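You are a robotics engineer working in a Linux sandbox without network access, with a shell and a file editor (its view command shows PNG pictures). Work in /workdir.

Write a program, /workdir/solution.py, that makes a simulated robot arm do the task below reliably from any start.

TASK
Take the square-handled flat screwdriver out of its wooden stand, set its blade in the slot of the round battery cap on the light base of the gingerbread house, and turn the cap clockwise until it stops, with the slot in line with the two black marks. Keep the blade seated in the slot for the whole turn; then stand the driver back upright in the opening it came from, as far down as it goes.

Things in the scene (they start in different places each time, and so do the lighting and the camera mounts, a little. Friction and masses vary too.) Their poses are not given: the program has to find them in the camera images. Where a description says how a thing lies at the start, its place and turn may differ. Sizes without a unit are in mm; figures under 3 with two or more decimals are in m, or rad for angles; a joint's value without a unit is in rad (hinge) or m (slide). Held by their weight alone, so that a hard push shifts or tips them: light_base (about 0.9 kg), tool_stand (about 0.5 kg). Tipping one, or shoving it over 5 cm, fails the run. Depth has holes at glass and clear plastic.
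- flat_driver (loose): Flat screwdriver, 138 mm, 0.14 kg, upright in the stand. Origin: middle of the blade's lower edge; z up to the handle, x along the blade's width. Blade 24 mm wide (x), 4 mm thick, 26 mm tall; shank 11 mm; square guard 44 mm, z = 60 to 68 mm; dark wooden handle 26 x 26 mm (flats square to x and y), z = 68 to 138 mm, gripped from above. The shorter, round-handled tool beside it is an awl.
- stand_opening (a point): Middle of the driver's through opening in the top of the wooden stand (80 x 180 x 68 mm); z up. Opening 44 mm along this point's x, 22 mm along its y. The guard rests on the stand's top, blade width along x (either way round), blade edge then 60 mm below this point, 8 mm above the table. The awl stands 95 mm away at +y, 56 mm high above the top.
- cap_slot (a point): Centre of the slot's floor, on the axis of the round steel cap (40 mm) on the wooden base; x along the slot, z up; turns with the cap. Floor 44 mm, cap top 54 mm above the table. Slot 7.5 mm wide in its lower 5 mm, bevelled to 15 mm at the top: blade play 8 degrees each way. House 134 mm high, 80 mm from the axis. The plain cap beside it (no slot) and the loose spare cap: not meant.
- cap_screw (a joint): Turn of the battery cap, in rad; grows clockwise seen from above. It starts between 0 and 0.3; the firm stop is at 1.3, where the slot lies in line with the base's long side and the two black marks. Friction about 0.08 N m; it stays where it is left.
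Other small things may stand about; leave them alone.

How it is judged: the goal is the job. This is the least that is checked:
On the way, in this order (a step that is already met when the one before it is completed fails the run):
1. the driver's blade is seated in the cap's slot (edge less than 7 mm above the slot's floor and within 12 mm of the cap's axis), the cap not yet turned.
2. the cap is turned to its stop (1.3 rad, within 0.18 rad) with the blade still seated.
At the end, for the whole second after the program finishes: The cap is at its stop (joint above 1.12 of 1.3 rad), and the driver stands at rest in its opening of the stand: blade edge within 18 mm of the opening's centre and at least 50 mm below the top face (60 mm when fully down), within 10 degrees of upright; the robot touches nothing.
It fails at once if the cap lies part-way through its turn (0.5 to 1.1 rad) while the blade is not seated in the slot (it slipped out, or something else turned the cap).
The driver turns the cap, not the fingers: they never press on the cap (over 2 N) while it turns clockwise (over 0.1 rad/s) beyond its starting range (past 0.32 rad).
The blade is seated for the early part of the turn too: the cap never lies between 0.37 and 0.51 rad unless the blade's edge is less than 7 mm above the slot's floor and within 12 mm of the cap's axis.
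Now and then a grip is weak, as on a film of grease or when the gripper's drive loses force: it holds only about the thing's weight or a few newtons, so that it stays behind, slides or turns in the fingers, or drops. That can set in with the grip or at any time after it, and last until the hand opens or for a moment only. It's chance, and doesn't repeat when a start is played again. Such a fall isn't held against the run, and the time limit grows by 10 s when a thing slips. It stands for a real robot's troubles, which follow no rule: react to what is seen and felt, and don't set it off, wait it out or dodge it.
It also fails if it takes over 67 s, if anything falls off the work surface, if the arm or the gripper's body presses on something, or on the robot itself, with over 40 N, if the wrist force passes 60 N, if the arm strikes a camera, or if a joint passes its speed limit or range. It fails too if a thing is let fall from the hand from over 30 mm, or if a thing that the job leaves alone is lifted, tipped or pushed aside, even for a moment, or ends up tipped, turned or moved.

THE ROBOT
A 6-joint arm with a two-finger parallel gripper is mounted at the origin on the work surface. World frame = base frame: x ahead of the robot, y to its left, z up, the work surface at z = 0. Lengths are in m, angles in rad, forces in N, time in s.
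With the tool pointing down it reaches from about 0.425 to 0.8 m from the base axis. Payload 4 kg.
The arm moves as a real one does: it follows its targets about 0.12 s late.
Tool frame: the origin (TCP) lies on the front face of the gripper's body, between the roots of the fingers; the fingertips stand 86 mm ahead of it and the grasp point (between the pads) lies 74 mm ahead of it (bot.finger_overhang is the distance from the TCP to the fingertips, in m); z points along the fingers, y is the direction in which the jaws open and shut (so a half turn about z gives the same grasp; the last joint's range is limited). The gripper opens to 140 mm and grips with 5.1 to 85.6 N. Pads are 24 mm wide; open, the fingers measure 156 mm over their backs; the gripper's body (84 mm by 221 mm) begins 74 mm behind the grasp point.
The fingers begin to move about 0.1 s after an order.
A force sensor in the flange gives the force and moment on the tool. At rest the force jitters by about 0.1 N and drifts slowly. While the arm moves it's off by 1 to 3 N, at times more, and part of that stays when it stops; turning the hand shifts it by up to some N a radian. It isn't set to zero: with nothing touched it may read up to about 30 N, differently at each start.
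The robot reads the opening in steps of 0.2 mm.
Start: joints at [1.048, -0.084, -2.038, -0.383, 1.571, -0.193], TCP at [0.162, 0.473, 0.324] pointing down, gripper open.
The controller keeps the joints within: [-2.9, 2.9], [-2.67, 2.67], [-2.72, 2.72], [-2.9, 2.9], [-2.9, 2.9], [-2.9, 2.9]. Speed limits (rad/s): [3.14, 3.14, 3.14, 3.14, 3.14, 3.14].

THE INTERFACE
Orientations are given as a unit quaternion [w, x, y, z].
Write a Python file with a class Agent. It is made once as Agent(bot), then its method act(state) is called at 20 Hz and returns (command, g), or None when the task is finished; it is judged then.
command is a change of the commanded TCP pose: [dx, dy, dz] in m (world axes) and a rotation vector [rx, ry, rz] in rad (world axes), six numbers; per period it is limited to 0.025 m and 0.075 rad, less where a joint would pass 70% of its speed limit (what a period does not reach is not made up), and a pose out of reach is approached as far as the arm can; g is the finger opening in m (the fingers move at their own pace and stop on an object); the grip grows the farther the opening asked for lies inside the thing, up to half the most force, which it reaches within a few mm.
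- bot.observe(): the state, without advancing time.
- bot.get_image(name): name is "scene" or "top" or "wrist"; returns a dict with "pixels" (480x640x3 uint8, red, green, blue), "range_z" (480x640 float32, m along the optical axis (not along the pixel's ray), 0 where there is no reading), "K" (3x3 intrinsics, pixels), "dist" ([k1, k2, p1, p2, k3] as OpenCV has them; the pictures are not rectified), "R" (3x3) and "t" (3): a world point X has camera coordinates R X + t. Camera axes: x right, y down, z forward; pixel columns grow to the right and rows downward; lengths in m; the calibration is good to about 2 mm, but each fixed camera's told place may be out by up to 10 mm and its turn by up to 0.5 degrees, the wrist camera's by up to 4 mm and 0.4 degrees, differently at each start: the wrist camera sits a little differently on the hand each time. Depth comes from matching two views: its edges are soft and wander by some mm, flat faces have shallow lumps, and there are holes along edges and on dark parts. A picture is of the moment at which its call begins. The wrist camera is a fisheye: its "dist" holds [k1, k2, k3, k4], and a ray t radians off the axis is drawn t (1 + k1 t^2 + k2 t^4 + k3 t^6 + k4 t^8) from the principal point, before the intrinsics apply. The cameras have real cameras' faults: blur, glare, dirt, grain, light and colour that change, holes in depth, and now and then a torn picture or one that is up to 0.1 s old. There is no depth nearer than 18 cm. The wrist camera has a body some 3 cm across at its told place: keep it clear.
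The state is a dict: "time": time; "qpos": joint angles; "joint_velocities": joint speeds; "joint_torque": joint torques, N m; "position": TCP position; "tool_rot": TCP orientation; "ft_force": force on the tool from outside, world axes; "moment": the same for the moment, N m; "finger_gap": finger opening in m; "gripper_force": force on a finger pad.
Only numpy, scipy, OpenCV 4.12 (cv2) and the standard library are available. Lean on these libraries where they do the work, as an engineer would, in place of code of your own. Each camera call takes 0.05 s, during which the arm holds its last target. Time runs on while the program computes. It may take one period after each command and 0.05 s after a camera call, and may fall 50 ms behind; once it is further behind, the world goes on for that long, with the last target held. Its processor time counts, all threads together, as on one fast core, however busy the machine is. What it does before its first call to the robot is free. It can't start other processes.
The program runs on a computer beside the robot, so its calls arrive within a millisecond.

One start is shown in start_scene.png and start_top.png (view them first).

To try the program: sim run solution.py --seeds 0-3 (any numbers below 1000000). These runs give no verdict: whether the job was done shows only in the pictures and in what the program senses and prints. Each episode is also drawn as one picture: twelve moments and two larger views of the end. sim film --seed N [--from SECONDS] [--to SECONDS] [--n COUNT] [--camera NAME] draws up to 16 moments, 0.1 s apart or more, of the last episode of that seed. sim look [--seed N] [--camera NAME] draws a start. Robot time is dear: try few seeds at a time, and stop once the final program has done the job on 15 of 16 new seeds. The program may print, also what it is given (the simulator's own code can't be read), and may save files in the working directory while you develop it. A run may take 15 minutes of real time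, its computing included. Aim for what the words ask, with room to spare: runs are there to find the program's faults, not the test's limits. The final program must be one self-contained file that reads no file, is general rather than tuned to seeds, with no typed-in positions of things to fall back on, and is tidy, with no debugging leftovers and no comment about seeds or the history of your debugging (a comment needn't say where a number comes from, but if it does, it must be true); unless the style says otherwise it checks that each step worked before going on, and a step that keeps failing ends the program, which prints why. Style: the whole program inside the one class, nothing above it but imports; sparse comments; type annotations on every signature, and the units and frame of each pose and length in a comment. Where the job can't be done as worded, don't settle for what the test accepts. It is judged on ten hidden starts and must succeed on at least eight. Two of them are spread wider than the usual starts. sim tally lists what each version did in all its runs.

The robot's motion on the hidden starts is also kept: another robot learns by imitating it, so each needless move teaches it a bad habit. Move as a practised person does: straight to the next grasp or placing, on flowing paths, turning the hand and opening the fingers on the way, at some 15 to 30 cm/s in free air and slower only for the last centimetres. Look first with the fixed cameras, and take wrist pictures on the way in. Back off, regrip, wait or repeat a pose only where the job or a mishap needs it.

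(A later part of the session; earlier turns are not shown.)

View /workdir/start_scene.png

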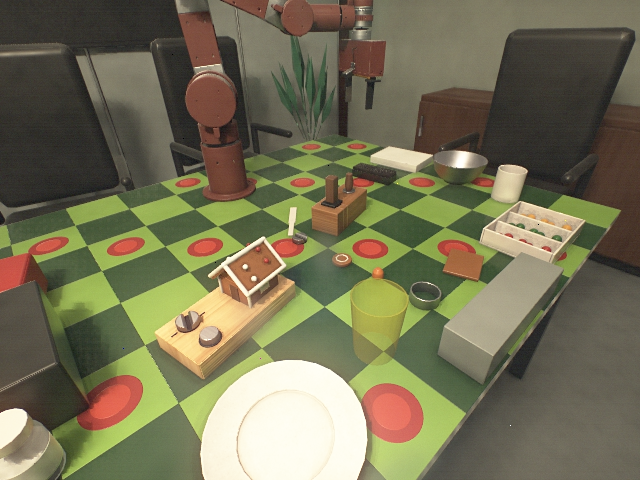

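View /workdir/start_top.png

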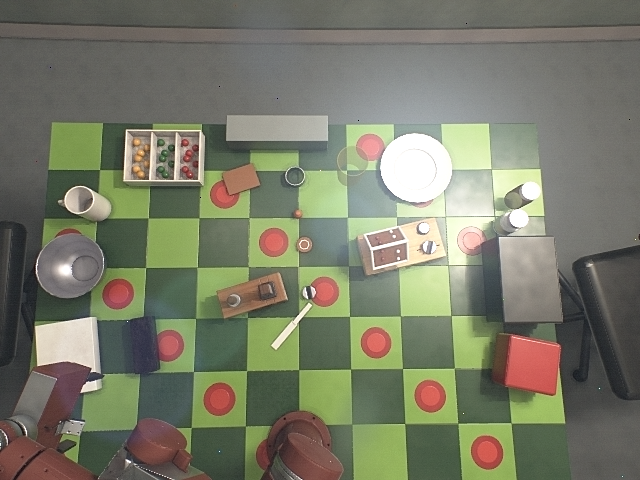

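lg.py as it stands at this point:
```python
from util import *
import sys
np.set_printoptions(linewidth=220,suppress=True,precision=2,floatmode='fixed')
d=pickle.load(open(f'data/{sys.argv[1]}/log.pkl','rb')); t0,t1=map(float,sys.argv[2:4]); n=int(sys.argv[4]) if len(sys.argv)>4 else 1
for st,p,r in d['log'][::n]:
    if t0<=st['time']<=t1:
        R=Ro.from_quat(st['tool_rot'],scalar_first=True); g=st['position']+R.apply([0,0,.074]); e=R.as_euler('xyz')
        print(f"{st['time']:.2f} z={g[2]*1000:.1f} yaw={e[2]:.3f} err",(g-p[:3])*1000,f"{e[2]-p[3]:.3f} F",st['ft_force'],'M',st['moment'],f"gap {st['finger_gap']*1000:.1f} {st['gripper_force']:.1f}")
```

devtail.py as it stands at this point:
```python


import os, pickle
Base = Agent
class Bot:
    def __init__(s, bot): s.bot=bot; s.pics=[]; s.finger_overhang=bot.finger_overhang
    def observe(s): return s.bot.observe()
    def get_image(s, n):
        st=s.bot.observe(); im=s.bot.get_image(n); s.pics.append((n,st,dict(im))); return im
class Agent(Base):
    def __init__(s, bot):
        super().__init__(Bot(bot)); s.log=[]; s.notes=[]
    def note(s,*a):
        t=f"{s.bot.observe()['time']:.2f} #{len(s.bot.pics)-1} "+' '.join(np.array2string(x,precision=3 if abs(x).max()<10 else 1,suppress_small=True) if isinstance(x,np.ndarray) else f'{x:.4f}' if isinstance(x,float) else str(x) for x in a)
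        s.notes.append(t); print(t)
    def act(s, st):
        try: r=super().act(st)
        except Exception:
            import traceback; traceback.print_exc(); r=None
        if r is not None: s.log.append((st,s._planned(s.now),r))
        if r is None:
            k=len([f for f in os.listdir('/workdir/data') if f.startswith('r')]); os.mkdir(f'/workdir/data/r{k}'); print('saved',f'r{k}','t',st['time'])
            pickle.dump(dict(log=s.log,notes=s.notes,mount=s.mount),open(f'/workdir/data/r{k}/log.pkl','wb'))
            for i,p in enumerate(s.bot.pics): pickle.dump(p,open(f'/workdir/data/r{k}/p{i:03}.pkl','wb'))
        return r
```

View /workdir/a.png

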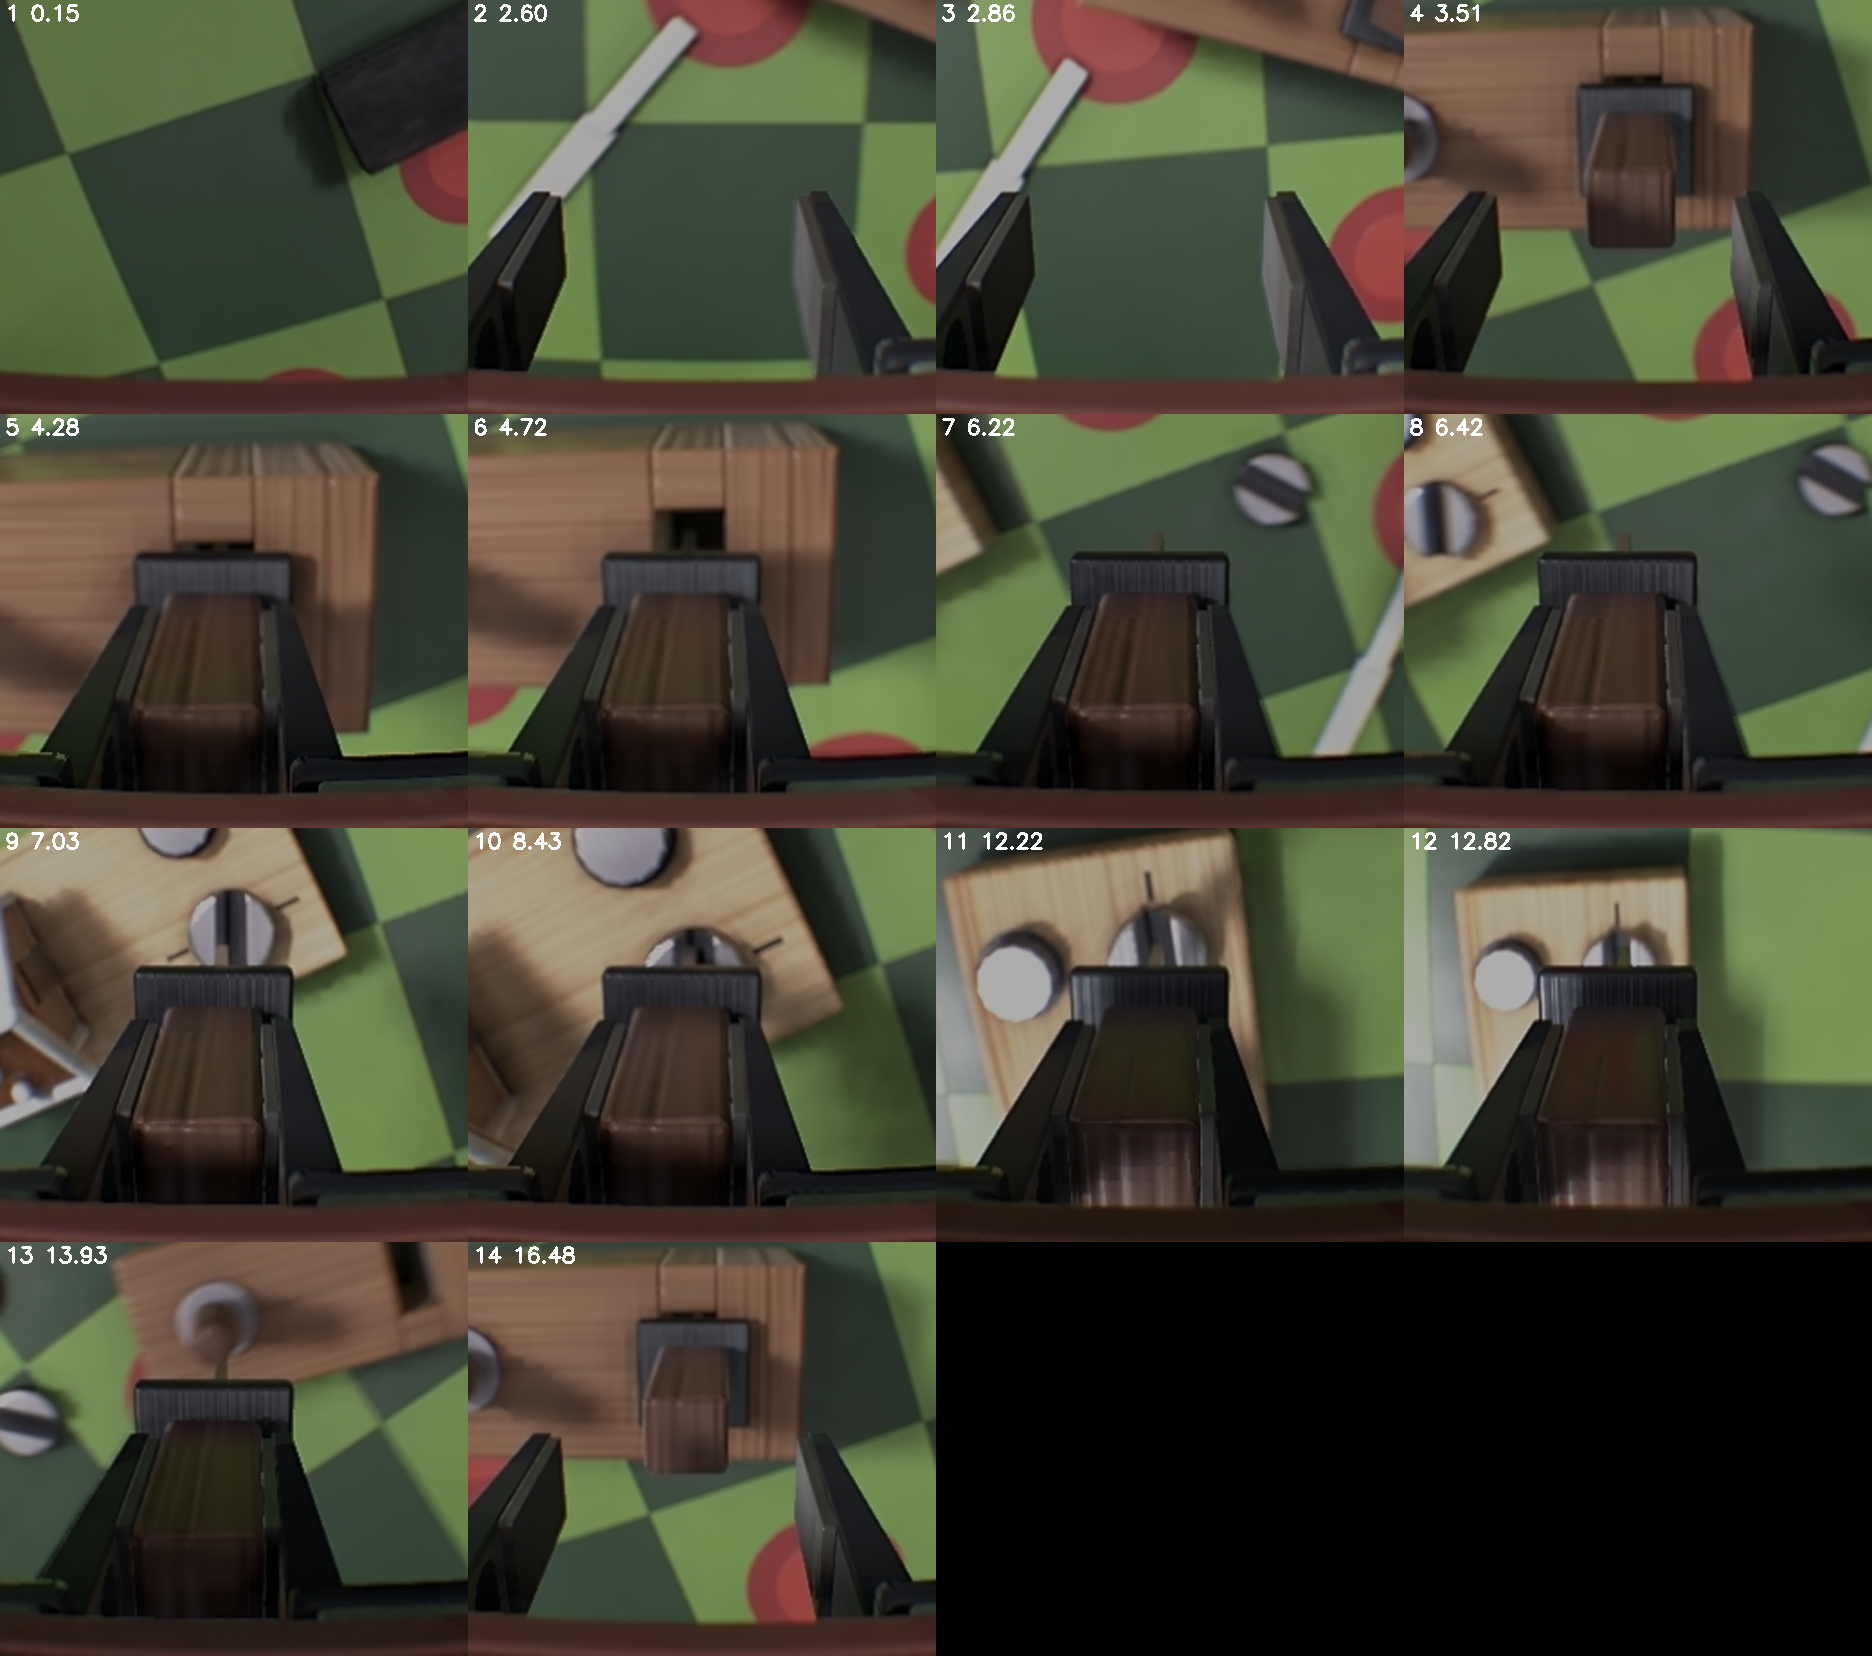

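```bash
cd /workdir; cat > solution.py <<'E'
from collections import deque
from collections.abc import Callable, Generator
from typing import Any

import cv2
import numpy as np
from scipy.spatial.transform import Rotation


class Agent:
    """Takes the flat driver from its stand, turns the battery cap to its stop and puts the driver back.

    Units are m, rad, N and s, and the frame is the world's, unless a comment says otherwise.
    A place is [x, y, yaw]. A pose is [x, y, z, yaw, pitch, tip_x, tip_z]: where the blade's edge is (or
    would be, with an empty hand), how the hand is turned, and where that edge lies in the tool frame.
    A hold is [dx, dz, tilt]: the handle's shift from the grasp point and its turn about y, in the tool frame.
    Edges are rows of [point, tangent, outward normal or zeros]. Steps are generators that yield once a period.
    """

    DT = 0.05
    GRASP = 0.074  # TCP to grasp point, along tool z
    HOLD = 0.088  # blade edge to the gripped part of the handle
    STANDING = 0.008  # z of the blade edge in the stand
    FLOOR = 0.044  # z of the slot's floor
    CARRY = 0.155  # z of the blade edge that clears the house and the awl
    PLAY = 0.16  # turn of the blade in the slot before it drives the cap
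    LEVER = 0.29  # force sensor to blade edge
    OPEN, SHUT = 0.06, 0.015  # finger openings
    CELL = 0.005  # side of a height map cell
    CORNER = np.array([0.15, -0.7])  # x, y of the height map's first cell

    class Failed(Exception):
        """A step keeps failing."""

    class Dropped(Exception):
        """The driver has left the fingers."""

    def __init__(self, bot: Any) -> None:
        cv2.setNumThreads(1)
        self.bot = bot
        self.edges = self._edge_models()
        self.templates = {kind: self._height_templates(kind) for kind in ("stand", "base")}
        self.mount = np.zeros(6)  # wrist camera correction: shift and rotation vector, tool frame
        self.stand, self.base, self.hold = np.zeros(3), np.zeros(3), np.zeros(3)
        self.holding = self.slipped = self.turned = False
        self.state: dict = {}
        self.wrenches: deque = deque(maxlen=20)
        self.clock = 0.0  # stands still during camera calls, as the arm's target does
        self.moves: list = []
        self.goal = np.zeros(7)
        self.sent: tuple | None = None  # commanded TCP position and rotation
        self.opening = 0.14
        self.script = self._job()

    def act(self, state: dict) -> tuple[np.ndarray, float] | None:
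        self.state = state
        self.wrenches.append(np.r_[state["ft_force"], state["moment"]])
        try:
            if self.holding and state["finger_gap"] < 0.021:
                self.holding = False
                self.script.throw(self.Dropped())
            else:
                next(self.script)
        except StopIteration:
            return None
        except self.Failed as reason:
            print(f"Giving up: {reason}.")
            return None
        self.clock += self.DT
        return self._command(), self.opening

    def note(self, *a: Any) -> None:
        pass

    # ---- The job

    def _job(self) -> Generator:
        yield  # the arm settles on its target once it has had a command
        self.stand, self.base = self._survey()
        yield from self._calibrate()
        while self.state["time"] < 0.6:
            yield
        self._take_over()
        for _ in range(4):
            try:
                yield from self._pick()
                if not self.turned:
                    yield from self._work_cap()
                if (yield from self._put_back()) and self.turned:
                    return
            except self.Dropped:
                self.note("DROPPED")
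                yield from self._recover()
                if self.turned:
                    return
        raise self.Failed("the driver was lost too often")

    def _recover(self) -> Generator:
        self._halt()
        yield from self._wait(1.0)
        for camera in ("top", "scene", "wrist"):
            self.bot.get_image(camera)
        raise self.Failed("dropped")

    def _pick(self) -> Generator:
        arrival = self._move(self.stand[:2], 0.125, self._reachable_yaw(self.stand), 0.0, self._tip(np.zeros(3)))
        yield from self._until(arrival - 1.6)
        self.opening = self.OPEN

        def aim(found: np.ndarray) -> None:
            self.stand = found[3:]
            self._move(found[:2], yaw=self._reachable_yaw(found[:3]), ramp=0.2)

        end = yield from self._home_in(self._fit_driver, aim, arrival, self.STANDING, "driver")
        yield from self._until(end)
        yield from self._close()

    def _close(self) -> Generator:
        self.opening, self.hold, self.slipped = self.SHUT, np.zeros(3), False
        deadline = self.clock + 1.0
        gap = np.inf
        while self.clock < deadline and (self.state["gripper_force"] < 1 or gap - self.state["finger_gap"] > 0.0005):
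            gap = self.state["finger_gap"]
            yield
        self.note("grip", self.state["finger_gap"], self.state["gripper_force"])
        if not 0.022 < self.state["finger_gap"] < 0.033:
            raise self.Dropped
        self.holding = True

    def _open(self, opening: float) -> Generator:
        self.holding, self.opening = False, opening
        deadline = self.clock + 1.0
        while self.clock < deadline and self.state["finger_gap"] < min(opening - 0.002, 0.04):
            yield

    def _regrip(self) -> Generator:
        """Renews the grip on the supported driver; the fingers stay close enough to keep it upright."""
        self.note("regrip", self.hold)
        yield from self._open(0.034)
        yield from self._until(self._move(pitch=0.0, tip=self._tip(np.zeros(3)), speed=0.08, ramp=0.15) + 0.1)
        yield from self._close()

    def _lift(self, rest: float) -> Generator:
        """Raises the driver from its support at z = rest; returns when it may start sideways."""
        for _ in range(4):
            begun = self.clock
            self._move(z=self.goal[2] + 0.03, speed=0.07, ramp=0.15)
            yield from self._until(begun + 0.35)
            if not self._track(self._view()) and self.state["gripper_force"] > 15:
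                return self._move(z=self.CARRY, speed=0.24, ramp=0.3) - 0.35
            self._halt()
            yield from self._wait(0.15)
            self._track(self._view())
            self._halt()
            yield from self._lower(rest)
            yield from self._regrip()
        raise self.Failed("the driver keeps slipping when lifted")

    def _work_cap(self) -> Generator:
        clear = yield from self._lift(self.STANDING)
        slot = np.r_[self.base[:2], self.base[2] + np.pi / 2 + 1.15]
        arrival = self._move(slot[:2], yaw=self._reachable_yaw(slot, -1.6), start=clear)
        yield from self._until(clear + 0.1)
        self._compensate(self._view())

        def aim(found: np.ndarray) -> None:
            slot[:], self.base = found[:3], found[3:]
            self._move(slot[:2], yaw=self._reachable_yaw(slot, -1.6), ramp=0.2)

        for _ in range(3):
            yield from self._home_in(self._fit_cap, aim, arrival, self.FLOOR + 0.011, "cap")
            touched = yield from self._lower(self.FLOOR, moving=True)
            if self._track(self._view()):
                self._halt()
            self.note("seat", touched, self._measured()[:3] * 1000, slot * 1000)
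            if self._measured()[2] < self.FLOOR + 0.0035:
                if self.slipped or not touched:
                    yield from self._regrip()
                yield from self._turn(slot[2] - self.base[2] - np.pi / 2)
                self.turned = True
                return
            arrival = self._move(z=0.13, speed=0.2, ramp=0.3) + 0.7
        raise self.Failed("the blade does not enter the slot")

    def _turn(self, angle: float) -> Generator:
        """Turns the seated blade clockwise by about the angle, until the stop is felt."""
        stop = self.goal[3] - angle - self.PLAY
        for _ in range(4):
            zero = self.free_wrench
            torques = []
            slow = self._move(yaw=min(stop + 0.1, self.goal[3]), spin=0.8, ramp=0.3) - 0.2
            end = self._move(yaw=stop - 0.25, spin=0.2, ramp=0.15, start=slow)
            felt = False
            while self.clock < end and not felt and self.state["finger_gap"] < 0.028:
                yield
                self._give_way(zero)
                torques.append(self.state["moment"][2] - zero[5])
                felt = torques[-1] > max(np.median(torques[-15:]), 0.08) + 0.08
            self._halt()
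            short = self.goal[3] - stop
            self.note("stop", felt, short, torques[-1], np.median(torques[-15:]), self.state["finger_gap"], self.goal[:3] * 1000)
            twist = np.arcsin(np.clip(self.state["finger_gap"] / 0.026 - 1, 0, 0.5))
            end = self._move(yaw=self.goal[3] + 0.6 * self.PLAY + twist, ramp=0.15)
            if felt and short + twist < 0.1:
                yield from self._until(end - 0.1)
                return
            yield from self._until(end + 0.1)
            yield from self._regrip()
        raise self.Failed("the cap's stop was not reached")

    def _put_back(self) -> Generator:
        clear = yield from self._lift(self.FLOOR)
        arrival = self._move(self.stand[:2], yaw=self._reachable_yaw(self.stand), spin=1.2, start=clear)
        yield from self._until(clear + 0.1)
        view = self._view()
        self._compensate(view)
        yield from self._fit_cap(view)

        def aim(found: np.ndarray) -> None:
            self.stand = found
            self._move(found[:2], yaw=self._reachable_yaw(found), ramp=0.2)

        yield from self._home_in(self._fit_stand, aim, arrival, self.STANDING + 0.004, "stand")
        touched = yield from self._lower(self.STANDING, moving=True)
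        self.note("down", touched, self._measured()[:3] * 1000)
        yield from self._open(self.OPEN)
        yield from self._until(self._move(z=0.11, speed=0.22, ramp=0.3))
        found = yield from self._fit_driver(self._view())
        return found is not None

    def _home_in(self, fit: Callable, aim: Callable, arrival: float, z: float, name: str) -> Generator:
        """Takes wrist pictures on the way in, and starts down to z once two of them agree."""
        fits, end = [], None
        yield from self._until(arrival - 0.8)
        for _ in range(10):
            taken = self.clock
            view = self._view()
            found = yield from fit(view)
            if self.holding:
                yield
                self._compensate(view)
            agreeing = [f for f in fits if found is not None and np.linalg.norm((f - found)[:2]) < 0.003
                        and abs(f[2] - found[2]) < 0.12]
            if agreeing:
                aim(0.75 * found + 0.25 * agreeing[-1])
            if end is not None:
                return end
            if agreeing:
                start = max(arrival - 0.25, self.clock)
                end = self._move(z=z, speed=0.19, ramp=0.4, start=start)
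                yield from self._until(start + 0.3)
            elif found is not None:
                fits.append(found)
            yield from self._until(taken + 0.3)
        raise self.Failed(f"the wrist camera does not find the {name}")

    def _lower(self, rest: float, moving: bool = False) -> Generator:
        """Feels for the support expected at z = rest; returns whether it was touched."""
        if not moving:
            self._move(z=min(self.goal[2], rest + 0.003), speed=0.1, ramp=0.15)
        slow = max([self.clock] + [start + duration for start, duration, _, _ in self.moves]) - 0.15
        end = self._move(z=min(self.goal[2], rest) - 0.004, speed=0.015, ramp=0.1, start=slow)
        zero = np.median(self.wrenches, axis=0)
        while self.clock < end + 0.15:
            yield
            gentle = self.clock > slow + 0.3
            if gentle:
                self._give_way(zero)
            elif moving:
                zero = self.free_wrench = np.median(self.wrenches, axis=0)
            if self.state["ft_force"][2] - zero[2] > (4 if gentle else 8):
                self._halt()
                return True
        return False

    def _give_way(self, zero: np.ndarray) -> None:
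        """Yields to side loads on the blade, which the moment shows more finely than the force."""
        moment = self.state["moment"] - zero[3:]
        force = np.array([-moment[1], moment[0]]) / self.LEVER
        size = np.linalg.norm(force) + 1e-9
        self.goal[:2] += force / size * np.clip(size - 0.4, 0, 6) * 0.001 * self.DT

    # ---- Motion

    def _tip(self, hold: np.ndarray) -> np.ndarray:
        """Blade edge's x and z in the tool frame."""
        return np.array([hold[0] + self.HOLD * np.sin(hold[2]), self.GRASP + hold[1] + self.HOLD * np.cos(hold[2])])

    @staticmethod
    def _rotation(state: dict) -> Rotation:
        return Rotation.from_quat(np.roll(state["tool_rot"], -1))

    def _measured(self) -> np.ndarray:
        hand, tip = self._rotation(self.state), self._tip(self.hold)
        _, pitch, yaw = hand.as_euler("xyz")
        yaw += 2 * np.pi * np.round((self._planned()[3] - yaw) / (2 * np.pi))
        return np.r_[self.state["position"] + hand.apply((tip[0], 0, tip[1])), yaw, pitch, tip]

    def _take_over(self) -> None:
        """Takes the resting arm's pose as the commanded one."""
        self.sent = self.state["position"].copy(), self._rotation(self.state)
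        self.moves, self.goal = [], self._measured()

    def _halt(self) -> None:
        pitch = self._planned()[4]
        self.goal, self.moves = self._measured(), []
        self.goal[4] = pitch

    def _move(self, xy: np.ndarray | None = None, z: float | None = None, yaw: float | None = None,
              pitch: float | None = None, tip: np.ndarray | None = None, speed: float = 0.27, spin: float = 1.0,
              ramp: float = 0.45, start: float = 0.0) -> float:
        """Adds a smooth move to those under way, and returns the clock time at which it ends."""
        target = self.goal.copy()
        for index, value in ((np.s_[:2], xy), (2, z), (3, yaw), (4, pitch), (np.s_[5:], tip)):
            if value is not None:
                target[index] = value
        change, start = target - self.goal, max(start, self.clock)
        length = np.linalg.norm(change[:3]) + np.linalg.norm(change[5:])
        duration = ramp + max(ramp, length / speed, np.linalg.norm(change[3:5]) / spin)
        self.moves = [m for m in self.moves if m[0] + m[1] > self.clock] + [(start, duration, ramp, change)]
        self.goal = target
        return start + duration

    def _planned(self) -> np.ndarray:
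        pose = self.goal.copy()
        for start, duration, ramp, change in self.moves:
            t = np.clip(self.clock - start, 0, duration)
            up, down = min(t, ramp), max(t - duration + ramp, 0)
            eased = (up - down) / 2 - ramp * (np.sin(np.pi * up / ramp) - np.sin(np.pi * down / ramp)) / (2 * np.pi)
            pose -= change * (1 - (t - up + eased) / (duration - ramp))
        return pose

    def _command(self) -> np.ndarray:
        if self.sent is None:
            return np.zeros(6)
        pose, (tcp, rotation) = self._planned(), self.sent
        hand = Rotation.from_euler("xyz", (np.pi, pose[4], pose[3]))
        step = pose[:3] - hand.apply((pose[5], 0, pose[6])) - tcp
        turn = (hand * rotation.inv()).as_rotvec()
        command = np.r_[step, turn] / max(1, np.linalg.norm(step) / 0.024, np.linalg.norm(turn) / 0.074)
        self.sent = tcp + command[:3], Rotation.from_rotvec(command[3:]) * rotation
        return command

    def _until(self, time: float) -> Generator:
        while self.clock < time:
            yield

    def _wait(self, duration: float) -> Generator:
        yield from self._until(self.clock + duration)

    def _reachable_yaw(self, place: np.ndarray, turn: float = 0.0) -> float:
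        """The place's yaw, either way round, nearest the hand's and with room in the last joint for the turn."""
        options = place[2] + np.pi * np.arange(-4, 5)
        joint = np.arctan2(place[1], place[0]) - options
        options = options[np.maximum(abs(joint), abs(joint - turn)) < 2.7]
        return options[abs(options - self.goal[3]).argmin()]

    # ---- Fixed cameras

    def _survey(self) -> tuple[np.ndarray, np.ndarray]:
        """Rough places of the stand's opening and of the cap's axis, with the yaws of stand and base."""
        found = {}
        for camera, least in (("top", 0.52), ("top", 0.48), ("scene", 0.42), ("top", 0.35)):
            height = self._height_map(self._cloud(self._level(self._picture(camera))[0], 1))
            for kind, offset in (("stand", (0, -0.045)), ("base", (-0.025, -0.075))):
                if kind in found:
                    continue
                place, score = self._match(height, kind)
                self.note("survey", camera, kind, place, score)
                shift = Rotation.from_euler("z", place[2]).apply((*offset, 0))
                if kind == "stand" and self._bulk(height, place - shift) > self._bulk(height, place + shift):
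                    shift = np.r_[-shift[:2], -np.copysign(np.pi, place[2])]
                if score > least:
                    found[kind] = place + shift
            if len(found) == 2:
                return found["stand"], found["base"]
        raise self.Failed("the fixed cameras do not find both the stand and the light base")

    def _bulk(self, height: np.ndarray, place: np.ndarray) -> float:
        """How much rises above the stand here: more for the driver than for the awl."""
        row, col = np.rint((place[:2] - self.CORNER) / self.CELL).astype(int)
        return float((np.clip(height[row - 5:row + 6, col - 5:col + 6] - 0.09, 0, 0.07) ** 2).sum())

    def _height_map(self, points: np.ndarray) -> np.ndarray:
        height = np.full((170, 280), -1, np.float32)
        cells = np.rint((points[:, :2] - self.CORNER) / self.CELL).astype(int)
        inside = np.all((cells >= 0) & (cells < height.shape), axis=1)
        np.maximum.at(height, tuple(cells[inside].T), points[inside, 2].astype(np.float32))
        return height

    @staticmethod
    def _bands(height: np.ndarray) -> np.ndarray:
        limits = (-0.5, 0.02, 0.056, 0.085, 0.17)  # z ranges of table, base top, stand top and tall parts
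        return np.dstack([(height > a) & (height <= b) for a, b in zip(limits, limits[1:])]).astype(np.float32)

    def _height_templates(self, kind: str) -> list[np.ndarray]:
        """One template for every 2 degrees of yaw; sizes in mm, about the thing's middle."""
        u, v = np.mgrid[-32:33, -32:33] * self.CELL * 1000
        half_x, half_y, top = (40, 90, 68) if kind == "stand" else (60, 120, 40)
        templates = []
        for yaw in np.radians(np.arange(0, 360, 2)):
            x, y = np.cos(yaw) * u + np.sin(yaw) * v, np.cos(yaw) * v - np.sin(yaw) * u
            outside = np.maximum(abs(x) - half_x, abs(y) - half_y)
            height = np.select([outside <= 0, (outside > 6) & (outside <= 18)], [top, 0.0], -1000.0)
            if kind == "stand":
                height[np.hypot(x, abs(y) - 47) < 13] = 135
            else:
                height = np.where((abs(x) < 52) & (abs(y - 57) < 52), 134 - abs(x), height)
            known = height >= 0
            templates.append((2 * self._bands(height / 1000) - 1) * known[..., None] / np.float32(known.sum()))
        return templates

    def _match(self, height: np.ndarray, kind: str) -> tuple[np.ndarray, float]:
        def peak(image: np.ndarray, template: np.ndarray) -> tuple[float, int, int]:
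            _, score, _, (col, row) = cv2.minMaxLoc(cv2.matchTemplate(image, template, cv2.TM_CCORR))
            return score, row, col

        bands, templates = self._bands(height), self.templates[kind]
        coarse = np.ascontiguousarray(bands[::2, ::2])
        turns = range(0, 90 if kind == "stand" else 180, 6)
        _, row, col, k = max((*peak(coarse, templates[k][::2, ::2]), k) for k in turns)
        top, left = max(2 * row - 4, 0), max(2 * col - 4, 0)
        near = bands[top:top + 73, left:left + 73]
        score, row, col, k = max((*peak(near, templates[i % 180]), i) for i in range(k - 5, k + 6))
        middle = self.CORNER + self.CELL * np.array([top + row + 32, left + col + 32])
        return np.r_[middle, np.radians((2 * k + 180) % 360 - 180)], score

    # ---- Camera geometry

    def _picture(self, camera: str) -> dict:
        view = dict(self.bot.get_image(camera))
        view["eye"] = -view["R"].T @ view["t"]
        return view

    @staticmethod
    def _corrected(view: dict, shift: np.ndarray, turn: np.ndarray) -> dict:
        return dict(view, eye=view["eye"] + shift, R=view["R"] @ Rotation.from_rotvec(turn).as_matrix().T)

    @staticmethod
    def _cloud(view: dict, stride: int) -> np.ndarray:
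        v, u = np.nonzero(view["range_z"][::stride, ::stride])
        pixels = stride * np.c_[u, v].astype(np.float32)[:, None]
        undistort = cv2.fisheye.undistortPoints if len(view["dist"]) == 4 else cv2.undistortPoints
        rays = np.c_[undistort(pixels, view["K"], view["dist"])[:, 0], np.ones(len(u))]
        return rays * view["range_z"][v * stride, u * stride, None] @ view["R"] + view["eye"]

    def _level(self, view: dict) -> tuple[dict, np.ndarray, np.ndarray]:
        """Shifts and tilts the camera so that the table lies at z = 0."""
        points = self._cloud(view, 8)
        points = points[abs(points[:, 2]) < 0.025]
        basis = np.c_[points[:, :2] - view["eye"][:2], np.ones(len(points))]
        keep = np.ones(len(points), bool)
        for _ in range(6):
            plane = np.linalg.lstsq(basis[keep], points[keep, 2], rcond=None)[0]
            miss = abs(basis @ plane - points[:, 2])
            keep = miss < 3 * np.median(miss[keep])
        shift, turn = np.array([0, 0, -plane[2]]), np.array([-plane[1], plane[0], 0])
        return self._corrected(view, shift, turn), shift, turn

    @staticmethod
    def _project(view: dict, points: np.ndarray) -> np.ndarray:
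        """Pixels of world points in the fisheye picture."""
        local = (points - view["eye"]) @ view["R"].T
        radius = np.hypot(local[:, 0], local[:, 1]) + 1e-12
        angle = np.arctan2(radius, local[:, 2])
        drawn = angle * np.polyval(np.r_[view["dist"][::-1], 1], angle ** 2)
        return local[:, :2] * (drawn / radius)[:, None] * np.diag(view["K"])[:2] + view["K"][:2, 2]

    def _view(self) -> dict:
        """A wrist picture, with the hand's pose and a mask of what the hand leaves free."""
        state = self.bot.observe()
        hand = self._rotation(state).as_matrix()
        view = self._corrected(self._picture("wrist"), hand @ self.mount[:3], hand @ self.mount[3:])
        view.update(hand=hand, tcp=state["position"], gap=state["finger_gap"], free=np.zeros((480, 640), np.uint8))
        view["free"][2:365, 2:-2] = 1
        half = view["gap"] / 2  # boxes: x, y and z ranges in the tool frame
        boxes = [((-0.013, 0.013), (s * (half - 0.001), s * (half + 0.013)), (0.02, 0.088)) for s in (-1, 1)]
        if self.holding:
            x, z = self._tip(self.hold)
            boxes += [((x - 0.04, x + 0.024), (-0.024, 0.024), (z - 0.07, z - 0.06)),
                      ((x - 0.014, x + 0.014), (-0.003, 0.003), (z - 0.06, z))]
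        for box in boxes:
            corners = np.stack(np.meshgrid(*box), -1).reshape(-1, 3) @ hand.T + view["tcp"]
            cv2.fillConvexPoly(view["free"], cv2.convexHull(self._project(view, corners).astype(np.int32)), 0)
        return view

    # ---- Wrist camera: edge models and their fits

    @staticmethod
    def _line(a: tuple, b: tuple, step: float, outward: tuple = (0, 0, 0)) -> np.ndarray:
        """Edges from a to b; ends and step in mm."""
        span = np.subtract(b, a)
        length = np.linalg.norm(span)
        count = max(2, round(length / step))
        points = a + np.outer((np.arange(count) + 0.5) / count, span)
        return np.hstack([points / 1000, np.tile(np.r_[span / length, outward], (count, 1))])

    def _edge_models(self) -> dict[str, np.ndarray]:
        """Sizes in mm. Stand about its opening, base about the cap's axis, both with z from the table;
        driver in its own frame; finger in the tool frame, with y from the pad's face."""
        def outline(corners: list, z: float, step: float, lower: bool = False) -> np.ndarray:
            return np.vstack([line((*a, z), (*b, z), step, (lower * (b[1] - a[1]), lower * (a[0] - b[0]), 0))
                              for a, b in zip(corners, corners[1:])])

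        def box(x: float, y0: float, y1: float) -> list:
            return [(-x, y0), (x, y0), (x, y1), (-x, y1), (-x, y0)]

        def ring(x: float, y: float, radius: float) -> list:
            return [(x + radius * np.cos(a), y + radius * np.sin(a)) for a in np.linspace(0, 2 * np.pi, 21)]

        line, signs = self._line, (-1, 1)
        guard, handle, block = box(21.5, -21.5, 21.5), box(12.4, -12.4, 12.4), box(40, -45, 135)
        board = [(-35, 70), (-35, -45), (85, -45), (85, 70)]
        parts = {
            "finger": [line((-10, 0, 85.7), (10, 0, 85.7), 1), line((-11, 0, 58), (-11, 0, 84), 2),
                       line((12, 7.1, 85), (12, 9.1, 50), 2), line((12, 3.3, 86), (12, 6.5, 86), 0.4)],
            "stand": [outline(block, 68, 4), outline(block, 0, 8, True), outline(ring(0, 95, 17), 71, 4)],
            "driver": [outline(guard, 67.5, 3), outline(guard, 60.5, 3, True), outline(handle, 137.3, 1.5)]
            + [line((12.4 * i, 12.4 * j, 72), (12.4 * i, 12.4 * j, 134), 6, (i, j, 0)) for i in signs for j in signs],
            "held": [line((22, -20, 60.5), (22, 20, 60.5), 2), line((21.5, -20, 67.7), (21.5, 20, 67.7), 4),
                     line((13, -11, 68), (13, 11, 68), 2), line((12.6, -11, 137.6), (12.6, 11, 137.6), 1.5)]
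            + [line((21, 22 * j, 67.5), (8, 22 * j, 67.5), 1) for j in signs]
            + [line((12, 1.6 * j, 1), (12, 2 * j, 22), 5) for j in signs],
            "board": [outline(board, 40, 4), outline(board, 0, 8, True),
                      outline(ring(57, 0, 18.5), 41, 4, True), outline(ring(57, 0, 15.5), 54, 4)],
            "cap": [outline(ring(0, 0, 20), 54, 3), outline(ring(0, 0, 20), 41, 3, True)]
            + [line((1.2 * i, 24 * j, 40), (1.2 * i, 34 * j, 40), 1) for i in signs for j in signs]
            + [line((-0.5, 34.7 * j, 40), (0.5, 34.7 * j, 40), 0.3) for j in signs],
            "slot": [line((-17, 7.5 * j, 54), (17, 7.5 * j, 54), 1) for j in signs],
        }
        return {name: np.vstack(rows) for name, rows in parts.items()}

    @staticmethod
    def _moved(edges: np.ndarray, rotation: np.ndarray, shift: Any) -> np.ndarray:
        moved = (edges.reshape(-1, 3) @ rotation.T).reshape(-1, 9)
        moved[:, :3] += shift
        return moved

    def _placed(self, name: str, place: Any, z: float = 0.0) -> np.ndarray:
        c, s = np.cos(place[2]), np.sin(place[2])
        return self._moved(self.edges[name], np.array([[c, -s, 0], [s, c, 0], [0, 0, 1]]), (*place[:2], z))

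    @staticmethod
    def _edge_field(view: dict, sigma: float, window: tuple) -> np.ndarray:
        """Squared colour gradient as a doubled-angle vector, so that dark-light and light-dark agree."""
        tone = cv2.LUT(view["pixels"][window], np.log(np.arange(256, dtype=np.float32) + 25))
        tone = cv2.GaussianBlur(tone, (0, 0), sigma)
        gx, gy = (cv2.Sobel(tone, -1, i, 1 - i, scale=sigma / 8) for i in (1, 0))
        total, free = np.ones((1, 3), np.float32), view["free"][window]
        return cv2.merge([cv2.transform(gx * gx - gy * gy, total) * free, cv2.transform(gx * gy, 2 * total) * free])

    def _align(self, view: dict, model: Callable, guess: Any, span: Any) -> tuple[np.ndarray, float]:
        """Searches guess +- span, coarse to fine, for the parameters that lay the model on the picture's edges."""
        best, span = np.array(guess, float), np.array(span, float)
        for sigma, pitch, stride in ((2.0, 2.5, 2), (0.9, 0.8, 1), (0.9, 0.25, 1)):  # sigma, pitch in pixels
            edges = model(best)
            uv = self._project(view, edges[:, :3])
            u, v = np.clip(uv, 0, (639, 479)).astype(int).T
            facing = np.einsum("ij,ij->i", edges[:, 6:], view["eye"] - edges[:, :3]) >= 0
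            seen = np.flatnonzero(facing & (view["free"][v, u] > 0))[::stride]
            if len(seen) < 6:
                return best, 0.0
            edges, uv = edges[seen], uv[seen]
            along = self._project(view, edges[:, :3] + 1e-4 * edges[:, 3:6]) - uv
            double = (2 * np.arctan2(along[:, 1], along[:, 0])).astype(np.float32)
            slope = np.array([(self._project(view, model(best + d)[seen, :3]) - uv) / 1e-4
                              for d in 1e-4 * np.eye(len(best))], np.float32)
            step = np.minimum(span, pitch / np.percentile(np.linalg.norm(slope, axis=2), 75, axis=1))
            axes = [s * np.arange(-n, n + 1) for s, n in zip(step, np.round(span / step))]
            grid = np.stack(np.meshgrid(*axes), -1).reshape(-1, len(best))
            where = np.tensordot(grid.astype(np.float32), slope, 1)
            margin = abs(where).max() + 8
            low = np.maximum(uv.min(0) - margin, 0).astype(int)
            high = (uv.max(0) + margin).astype(int)
            field = self._edge_field(view, sigma, np.s_[low[1]:high[1], low[0]:high[0]])
            found = cv2.remap(field, where + (uv - low).astype(np.float32), None, cv2.INTER_LINEAR)
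            strength = np.sqrt(np.maximum(-found[..., 0] * np.cos(double) - found[..., 1] * np.sin(double), 0))
            score = (strength / (strength + 0.08)).mean(1)
            best, span = best + grid[score.argmax()], step
        return best, float(score.max())

    def _calibrate(self) -> Generator:
        """Corrects the wrist camera's mount: height and tilt by the table, side shift by the open fingers."""
        mounts = []
        for _ in range(6):
            view, shift, turn = self._level(self._view())
            view["free"][:365] = 1
            hand, finger = view["hand"], self._moved(self.edges["finger"], np.eye(3), (0, view["gap"] / 2, 0))
            both = np.vstack([finger, self._moved(finger, np.diag([1, -1, 1]), 0)])
            side, score = self._align(view, lambda p: self._moved(both, hand, view["tcp"] + hand[:, :2] @ p),
                                      (0, 0), (0.006, 0.006))
            mount = np.r_[shift @ hand - (*side, 0), turn @ hand]
            self.note("mount", mount * 1000, score)
            agreeing = [m for m in mounts if np.linalg.norm((m - mount)[:3]) < 0.001]
            if score > 0.4 and agreeing:
                self.mount = (mount + agreeing[0]) / 2
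                return
            mounts.append(mount)
            yield
        raise self.Failed("the wrist camera does not see the fingers")

    def _fit_stand(self, view: dict) -> Generator:
        """The place of the empty stand's opening, or None."""
        place, score = self._align(view, lambda p: self._placed("stand", p), self.stand, (0.012, 0.012, 0.06))
        self.note("stand", place * 1000, score)
        yield
        return place if score > 0.25 else None

    def _fit_driver(self, view: dict) -> Generator:
        """The places of the standing driver and of the opening, or None."""
        def driver(place: np.ndarray) -> np.ndarray:
            return self._placed("driver", place, self.STANDING)

        rough, _ = self._align(view, lambda p: np.vstack([self._placed("stand", p), driver(p)]),
                               self.stand, (0.02, 0.02, 0.06))
        yield
        opening, stand_score = self._align(view, lambda p: self._placed("stand", p), rough, (0.007, 0.007, 0.03))
        yield
        place, score = self._align(view, driver, opening, (0.009, 0.007, 0.07))
        self.note("driver", place * 1000, opening * 1000, score, stand_score)
        return np.r_[place, opening] if min(score, stand_score) > 0.25 else None

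    def _fit_cap(self, view: dict) -> Generator:
        """The places of the slot and of the base, both on the cap's axis, or None."""
        base, base_score = self._align(view, lambda p: np.vstack([self._placed("board", p), self._placed("cap", p)]),
                                       self.base, (0.02, 0.02, 0.06))
        yield
        yaw, score = self._align(view, lambda p: self._placed("slot", (*base[:2], p[0])),
                                 [base[2] + np.pi / 2 + 0.65], [0.8])
        slot, _ = self._align(view, lambda p: np.vstack([self._placed("cap", (*p[:2], base[2])), self._placed("slot", p)]),
                              (*base[:2], yaw[0]), (0.002, 0.002, 0.06))
        self.note("cap", slot * 1000, base * 1000, slot[2] - base[2] - np.pi / 2, score, base_score)
        return np.r_[slot, base] if min(score, base_score) > 0.25 else None

    def _track(self, view: dict) -> bool:
        """Measures the hold; returns whether the driver has moved in the fingers."""
        def held(hold: np.ndarray) -> np.ndarray:
            c, s, (x, z) = np.cos(hold[2]), np.sin(hold[2]), self._tip(hold)
            in_tool = self._moved(self.edges["held"], np.array([[c, 0, -s], [0, -1, 0], [-s, 0, -c]]), (x, 0, z))
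            return self._moved(in_tool, view["hand"], view["tcp"])

        view = dict(view, free=np.ones((480, 640), np.uint8))
        hold, score = self._align(view, held, self.hold, (0.003, 0.004, 0.04))
        self.note("hold", hold * 1000, score)
        return False

    def _compensate(self, view: dict) -> None:
        """Keeps the blade upright and on its path if the driver has moved in the fingers."""
        if self._track(view):
            self._move(pitch=self.hold[2], tip=self._tip(self.hold), ramp=0.2)
E
sed -i 's/s._planned(s.now)/s._planned()/' devtail.py
python3 - <<'E'
s=open('lg.py').read()
s=s.replace("R.apply([0,0,.074])","R.apply([p[5],0,p[6]])")
open('lg.py','w').write(s)
E
cat > run.sh <<'E'
cat solution.py devtail.py > dev.py; sim run dev.py --seeds $1
E
bash run.sh 0-1
```

```text
seed 0: ran (16.27 s, 0.07 s of it while the program computed)
  peaks (forces smoothed over 0.04 s; joint_speed as a share of its limit): {'wrist_N': 8.94, 'joint_speed': 0.24}
  printed:
    0.10 #0 survey top stand [0.535 0.27  0.209] 0.6438
    0.17 #0 survey top base [ 0.585 -0.28  -0.454] 0.7534
    0.22 #1 mount [ 2.739 -1.967  2.234 -4.358  1.195  0.057] 0.7319
    0.32 #2 mount [ 2.862 -1.966  2.273 -4.378  0.682  0.058] 0.7312
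    2.12 #3 driver [534.3 229.4 276.4] [533.1 227.1 226.7] 0.4504 0.4021
    2.47 #4 driver [535.6 229.4 293.7] [533.8 227.  206.9] 0.3830 0.3756
    3.07 #5 driver [536.6 229.2 266.8] [534.3 226.  222.8] 0.5003 0.4190
    4.07 #5 grip 0.0258 42.7978
    4.52 #6 hold [ -4.    3.8 -40. ] 0.4432
    5.12 #7 hold [ -3.9   3.8 -34.5] 0.5395
    6.87 #8 cap [ 519.8 -335.6 2125.1] [ 519.6 -336.1 -490.6] 1.0449 0.3315 0.3523
    6.92 #8 hold [ -2.8  -0.4 -28.7] 0.4002
    7.27 #9 cap [ 520.3 -336.9 2214.5] [ 520.3 -336.9 -488.3] 1.1321 0.3601 0.3545
    7.32 #9 hold [ -2.8  -1.4 -37.3] 0.4161
    7.82 #10 cap [ 521.4 -335.8 2342.5] [ 521.4 -335.8 -496.9] 1.2686 0.7328 0.6199
    7.87 #10 hold [ -4.    2.8 -17. ] 0.5599
    9.17 #11 hold [ -4.    3.1 -40. ] 0.5144
    9.17 #11 seat True [ 522.7 -336.5   50.5] [ 520.2 -336.6 2192.2]
    9.87 #12 cap [ 523.2 -332.6 2319.4] [ 523.  -332.6 -511. ] 1.2595 0.7323 0.6277
    9.92 #12 hold [ -4.    3.8 -34.1] 0.5680
    10.22 #13 cap [ 523.1 -332.8 2335.8] [ 522.9 -332.8 -506.3] 1.2713 0.7545 0.6409
    10.27 #13 hold [ -4.    4.2 -37.2] 0.5757
    10.82 #14 cap [ 523.  -332.5 2323.3] [ 523.  -332.7 -504.5] 1.2570 0.7171 0.6251
    10.87 #14 hold [ -4.    3.1 -17. ] 0.5946
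    12.07 #15 hold [ -4.    0.6 -37.3] 0.4722
    12.07 #15 seat True [ 526.2 -331.9   50.6] [ 523.  -332.5 2322.3]
    12.77 #16 cap [ 525.4 -329.1 2311.5] [ 525.4 -328.9 -522.2] 1.2629 0.6956 0.6184
    12.82 #16 hold [ -4.    3.1 -19.8] 0.5856
    13.12 #17 cap [ 525. -329. 2327.] [ 525.  -329.  -516.6] 1.2728 0.7313 0.6241
    13.17 #17 hold [ -4.    3.1 -17. ] 0.5805
    13.72 #18 cap [ 525.1 -328.8 2317.2] [ 525.1 -329.  -518. ] 1.2644 0.7137 0.6246
    13.77 #18 hold [ -4.    3.1 -17.7] 0.5754
    14.97 #19 hold [ -4.    3.1 -19.8] 0.5101
    14.97 #19 seat True [ 528.1 -328.5   50.5] [ 525.2 -328.9 2315.8]
    Giving up: the blade does not enter the slot.
    saved r1 t 14.9167
seed 1: ran (17.57 s, 0.07 s of it while the program computed)
  peaks (forces smoothed over 0.04 s; joint_speed as a share of its limit): {'wrist_N': 7.19, 'joint_speed': 0.26}
  printed:
    0.10 #0 survey top stand [ 0.53  -0.295  3.072] 0.6395
    0.17 #0 survey top base [0.605 0.245 0.489] 0.7307
    0.23 #1 mount [ 2.46   2.648  0.008 -0.183  1.158 -0.001] 0.8262
    0.33 #2 mount [ 2.46   2.522  0.009 -0.362  1.2    0.002] 0.8300
    3.73 #3 driver [ 527.8 -342.  -119.8] [ 531.1 -343.3  -89.4] 0.4280 0.3835
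    4.12 #4 driver [ 528.9 -341.6 -125. ] [ 531.3 -345.5 -100.1] 0.3377 0.4192
    4.67 #5 driver [ 529.7 -342.2 -124.8] [ 531.  -344.2  -99.1] 0.4443 0.4243
    5.67 #5 grip 0.0258 42.7603
    6.12 #6 hold [ -2.8   3.2 -31.3] 0.3889
    6.72 #7 hold [ -1.5   0.4 -34.1] 0.4476
    8.32 #8 cap [ 619.3  164.  3144.8] [618.5 163.7 443.9] 1.1301 0.6818 0.5322
    8.38 #8 hold [ -3.5  -0.7 -28.7] 0.2359
    8.72 #9 cap [ 618.   164.5 3154.6] [618.  164.5 445.3] 1.1385 0.6288 0.5447
    8.78 #9 hold [ -2.1   0.7 -22.7] 0.5080
    9.28 #10 cap [ 617.7  163.6 3076.8] [617.7 163.6 437.2] 1.0689 0.7888 0.6599
    9.32 #10 hold [-4.057  5.258  0.   ] 0.5690
    10.57 #11 hold [ -3.8   4.2 -22.5] 0.5408
    10.57 #11 seat True [622.5 165.   50.5] [ 618.1  163.7 3093.8]
    11.28 #12 cap [ 618.9  166.5 3025.7] [618.9 166.1 442.6] 1.0123 0.7937 0.6697
    11.32 #12 hold [-4.058  5.601 -3.342] 0.6141
    11.62 #13 cap [ 619.   165.9 3072.5] [619.  165.9 443.7] 1.0580 0.8022 0.6676
    11.68 #13 hold [-4.058  5.601 -8.983] 0.6189
    12.22 #14 cap [ 618.8  165.7 3072.3] [618.8 165.7 446.3] 1.0552 0.7972 0.6656
    12.28 #14 hold [-3.931  5.6   -9.529] 0.5955
    13.43 #15 hold [-4.058  5.257 -9.528] 0.4680
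    13.43 #15 seat True [622.7 167.5  50.5] [ 618.8  165.9 3060.7]
    14.12 #16 cap [ 619.1  168.9 3064.2] [619.3 168.7 446.5] 1.0470 0.7895 0.6644
    14.18 #16 hold [-4.057  5.601 -3.341] 0.6047
    14.47 #17 cap [ 619.5  168.5 3063.7] [619.5 168.5 448.3] 1.0445 0.8003 0.6651
    14.53 #17 hold [-4.057  5.601 -3.341] 0.6180
    15.07 #18 cap [ 619.2  168.6 3071.1] [619.2 168.6 447.9] 1.0524 0.7968 0.6628
    15.12 #18 hold [-4.058  5.601 -6.162] 0.6037
    16.27 #19 hold [-4.057  5.257 -6.162] 0.4740
    16.27 #19 seat True [623.1 170.2  50.5] [ 619.2  168.6 3069.4]
    Giving up: the blade does not enter the slot.
    saved r2 t 16.225
seed 0 drawn, picture: /workdir/pics/film_19_0.png
seed 1 drawn, picture: /workdir/pics/film_19_1.png
2 run
```

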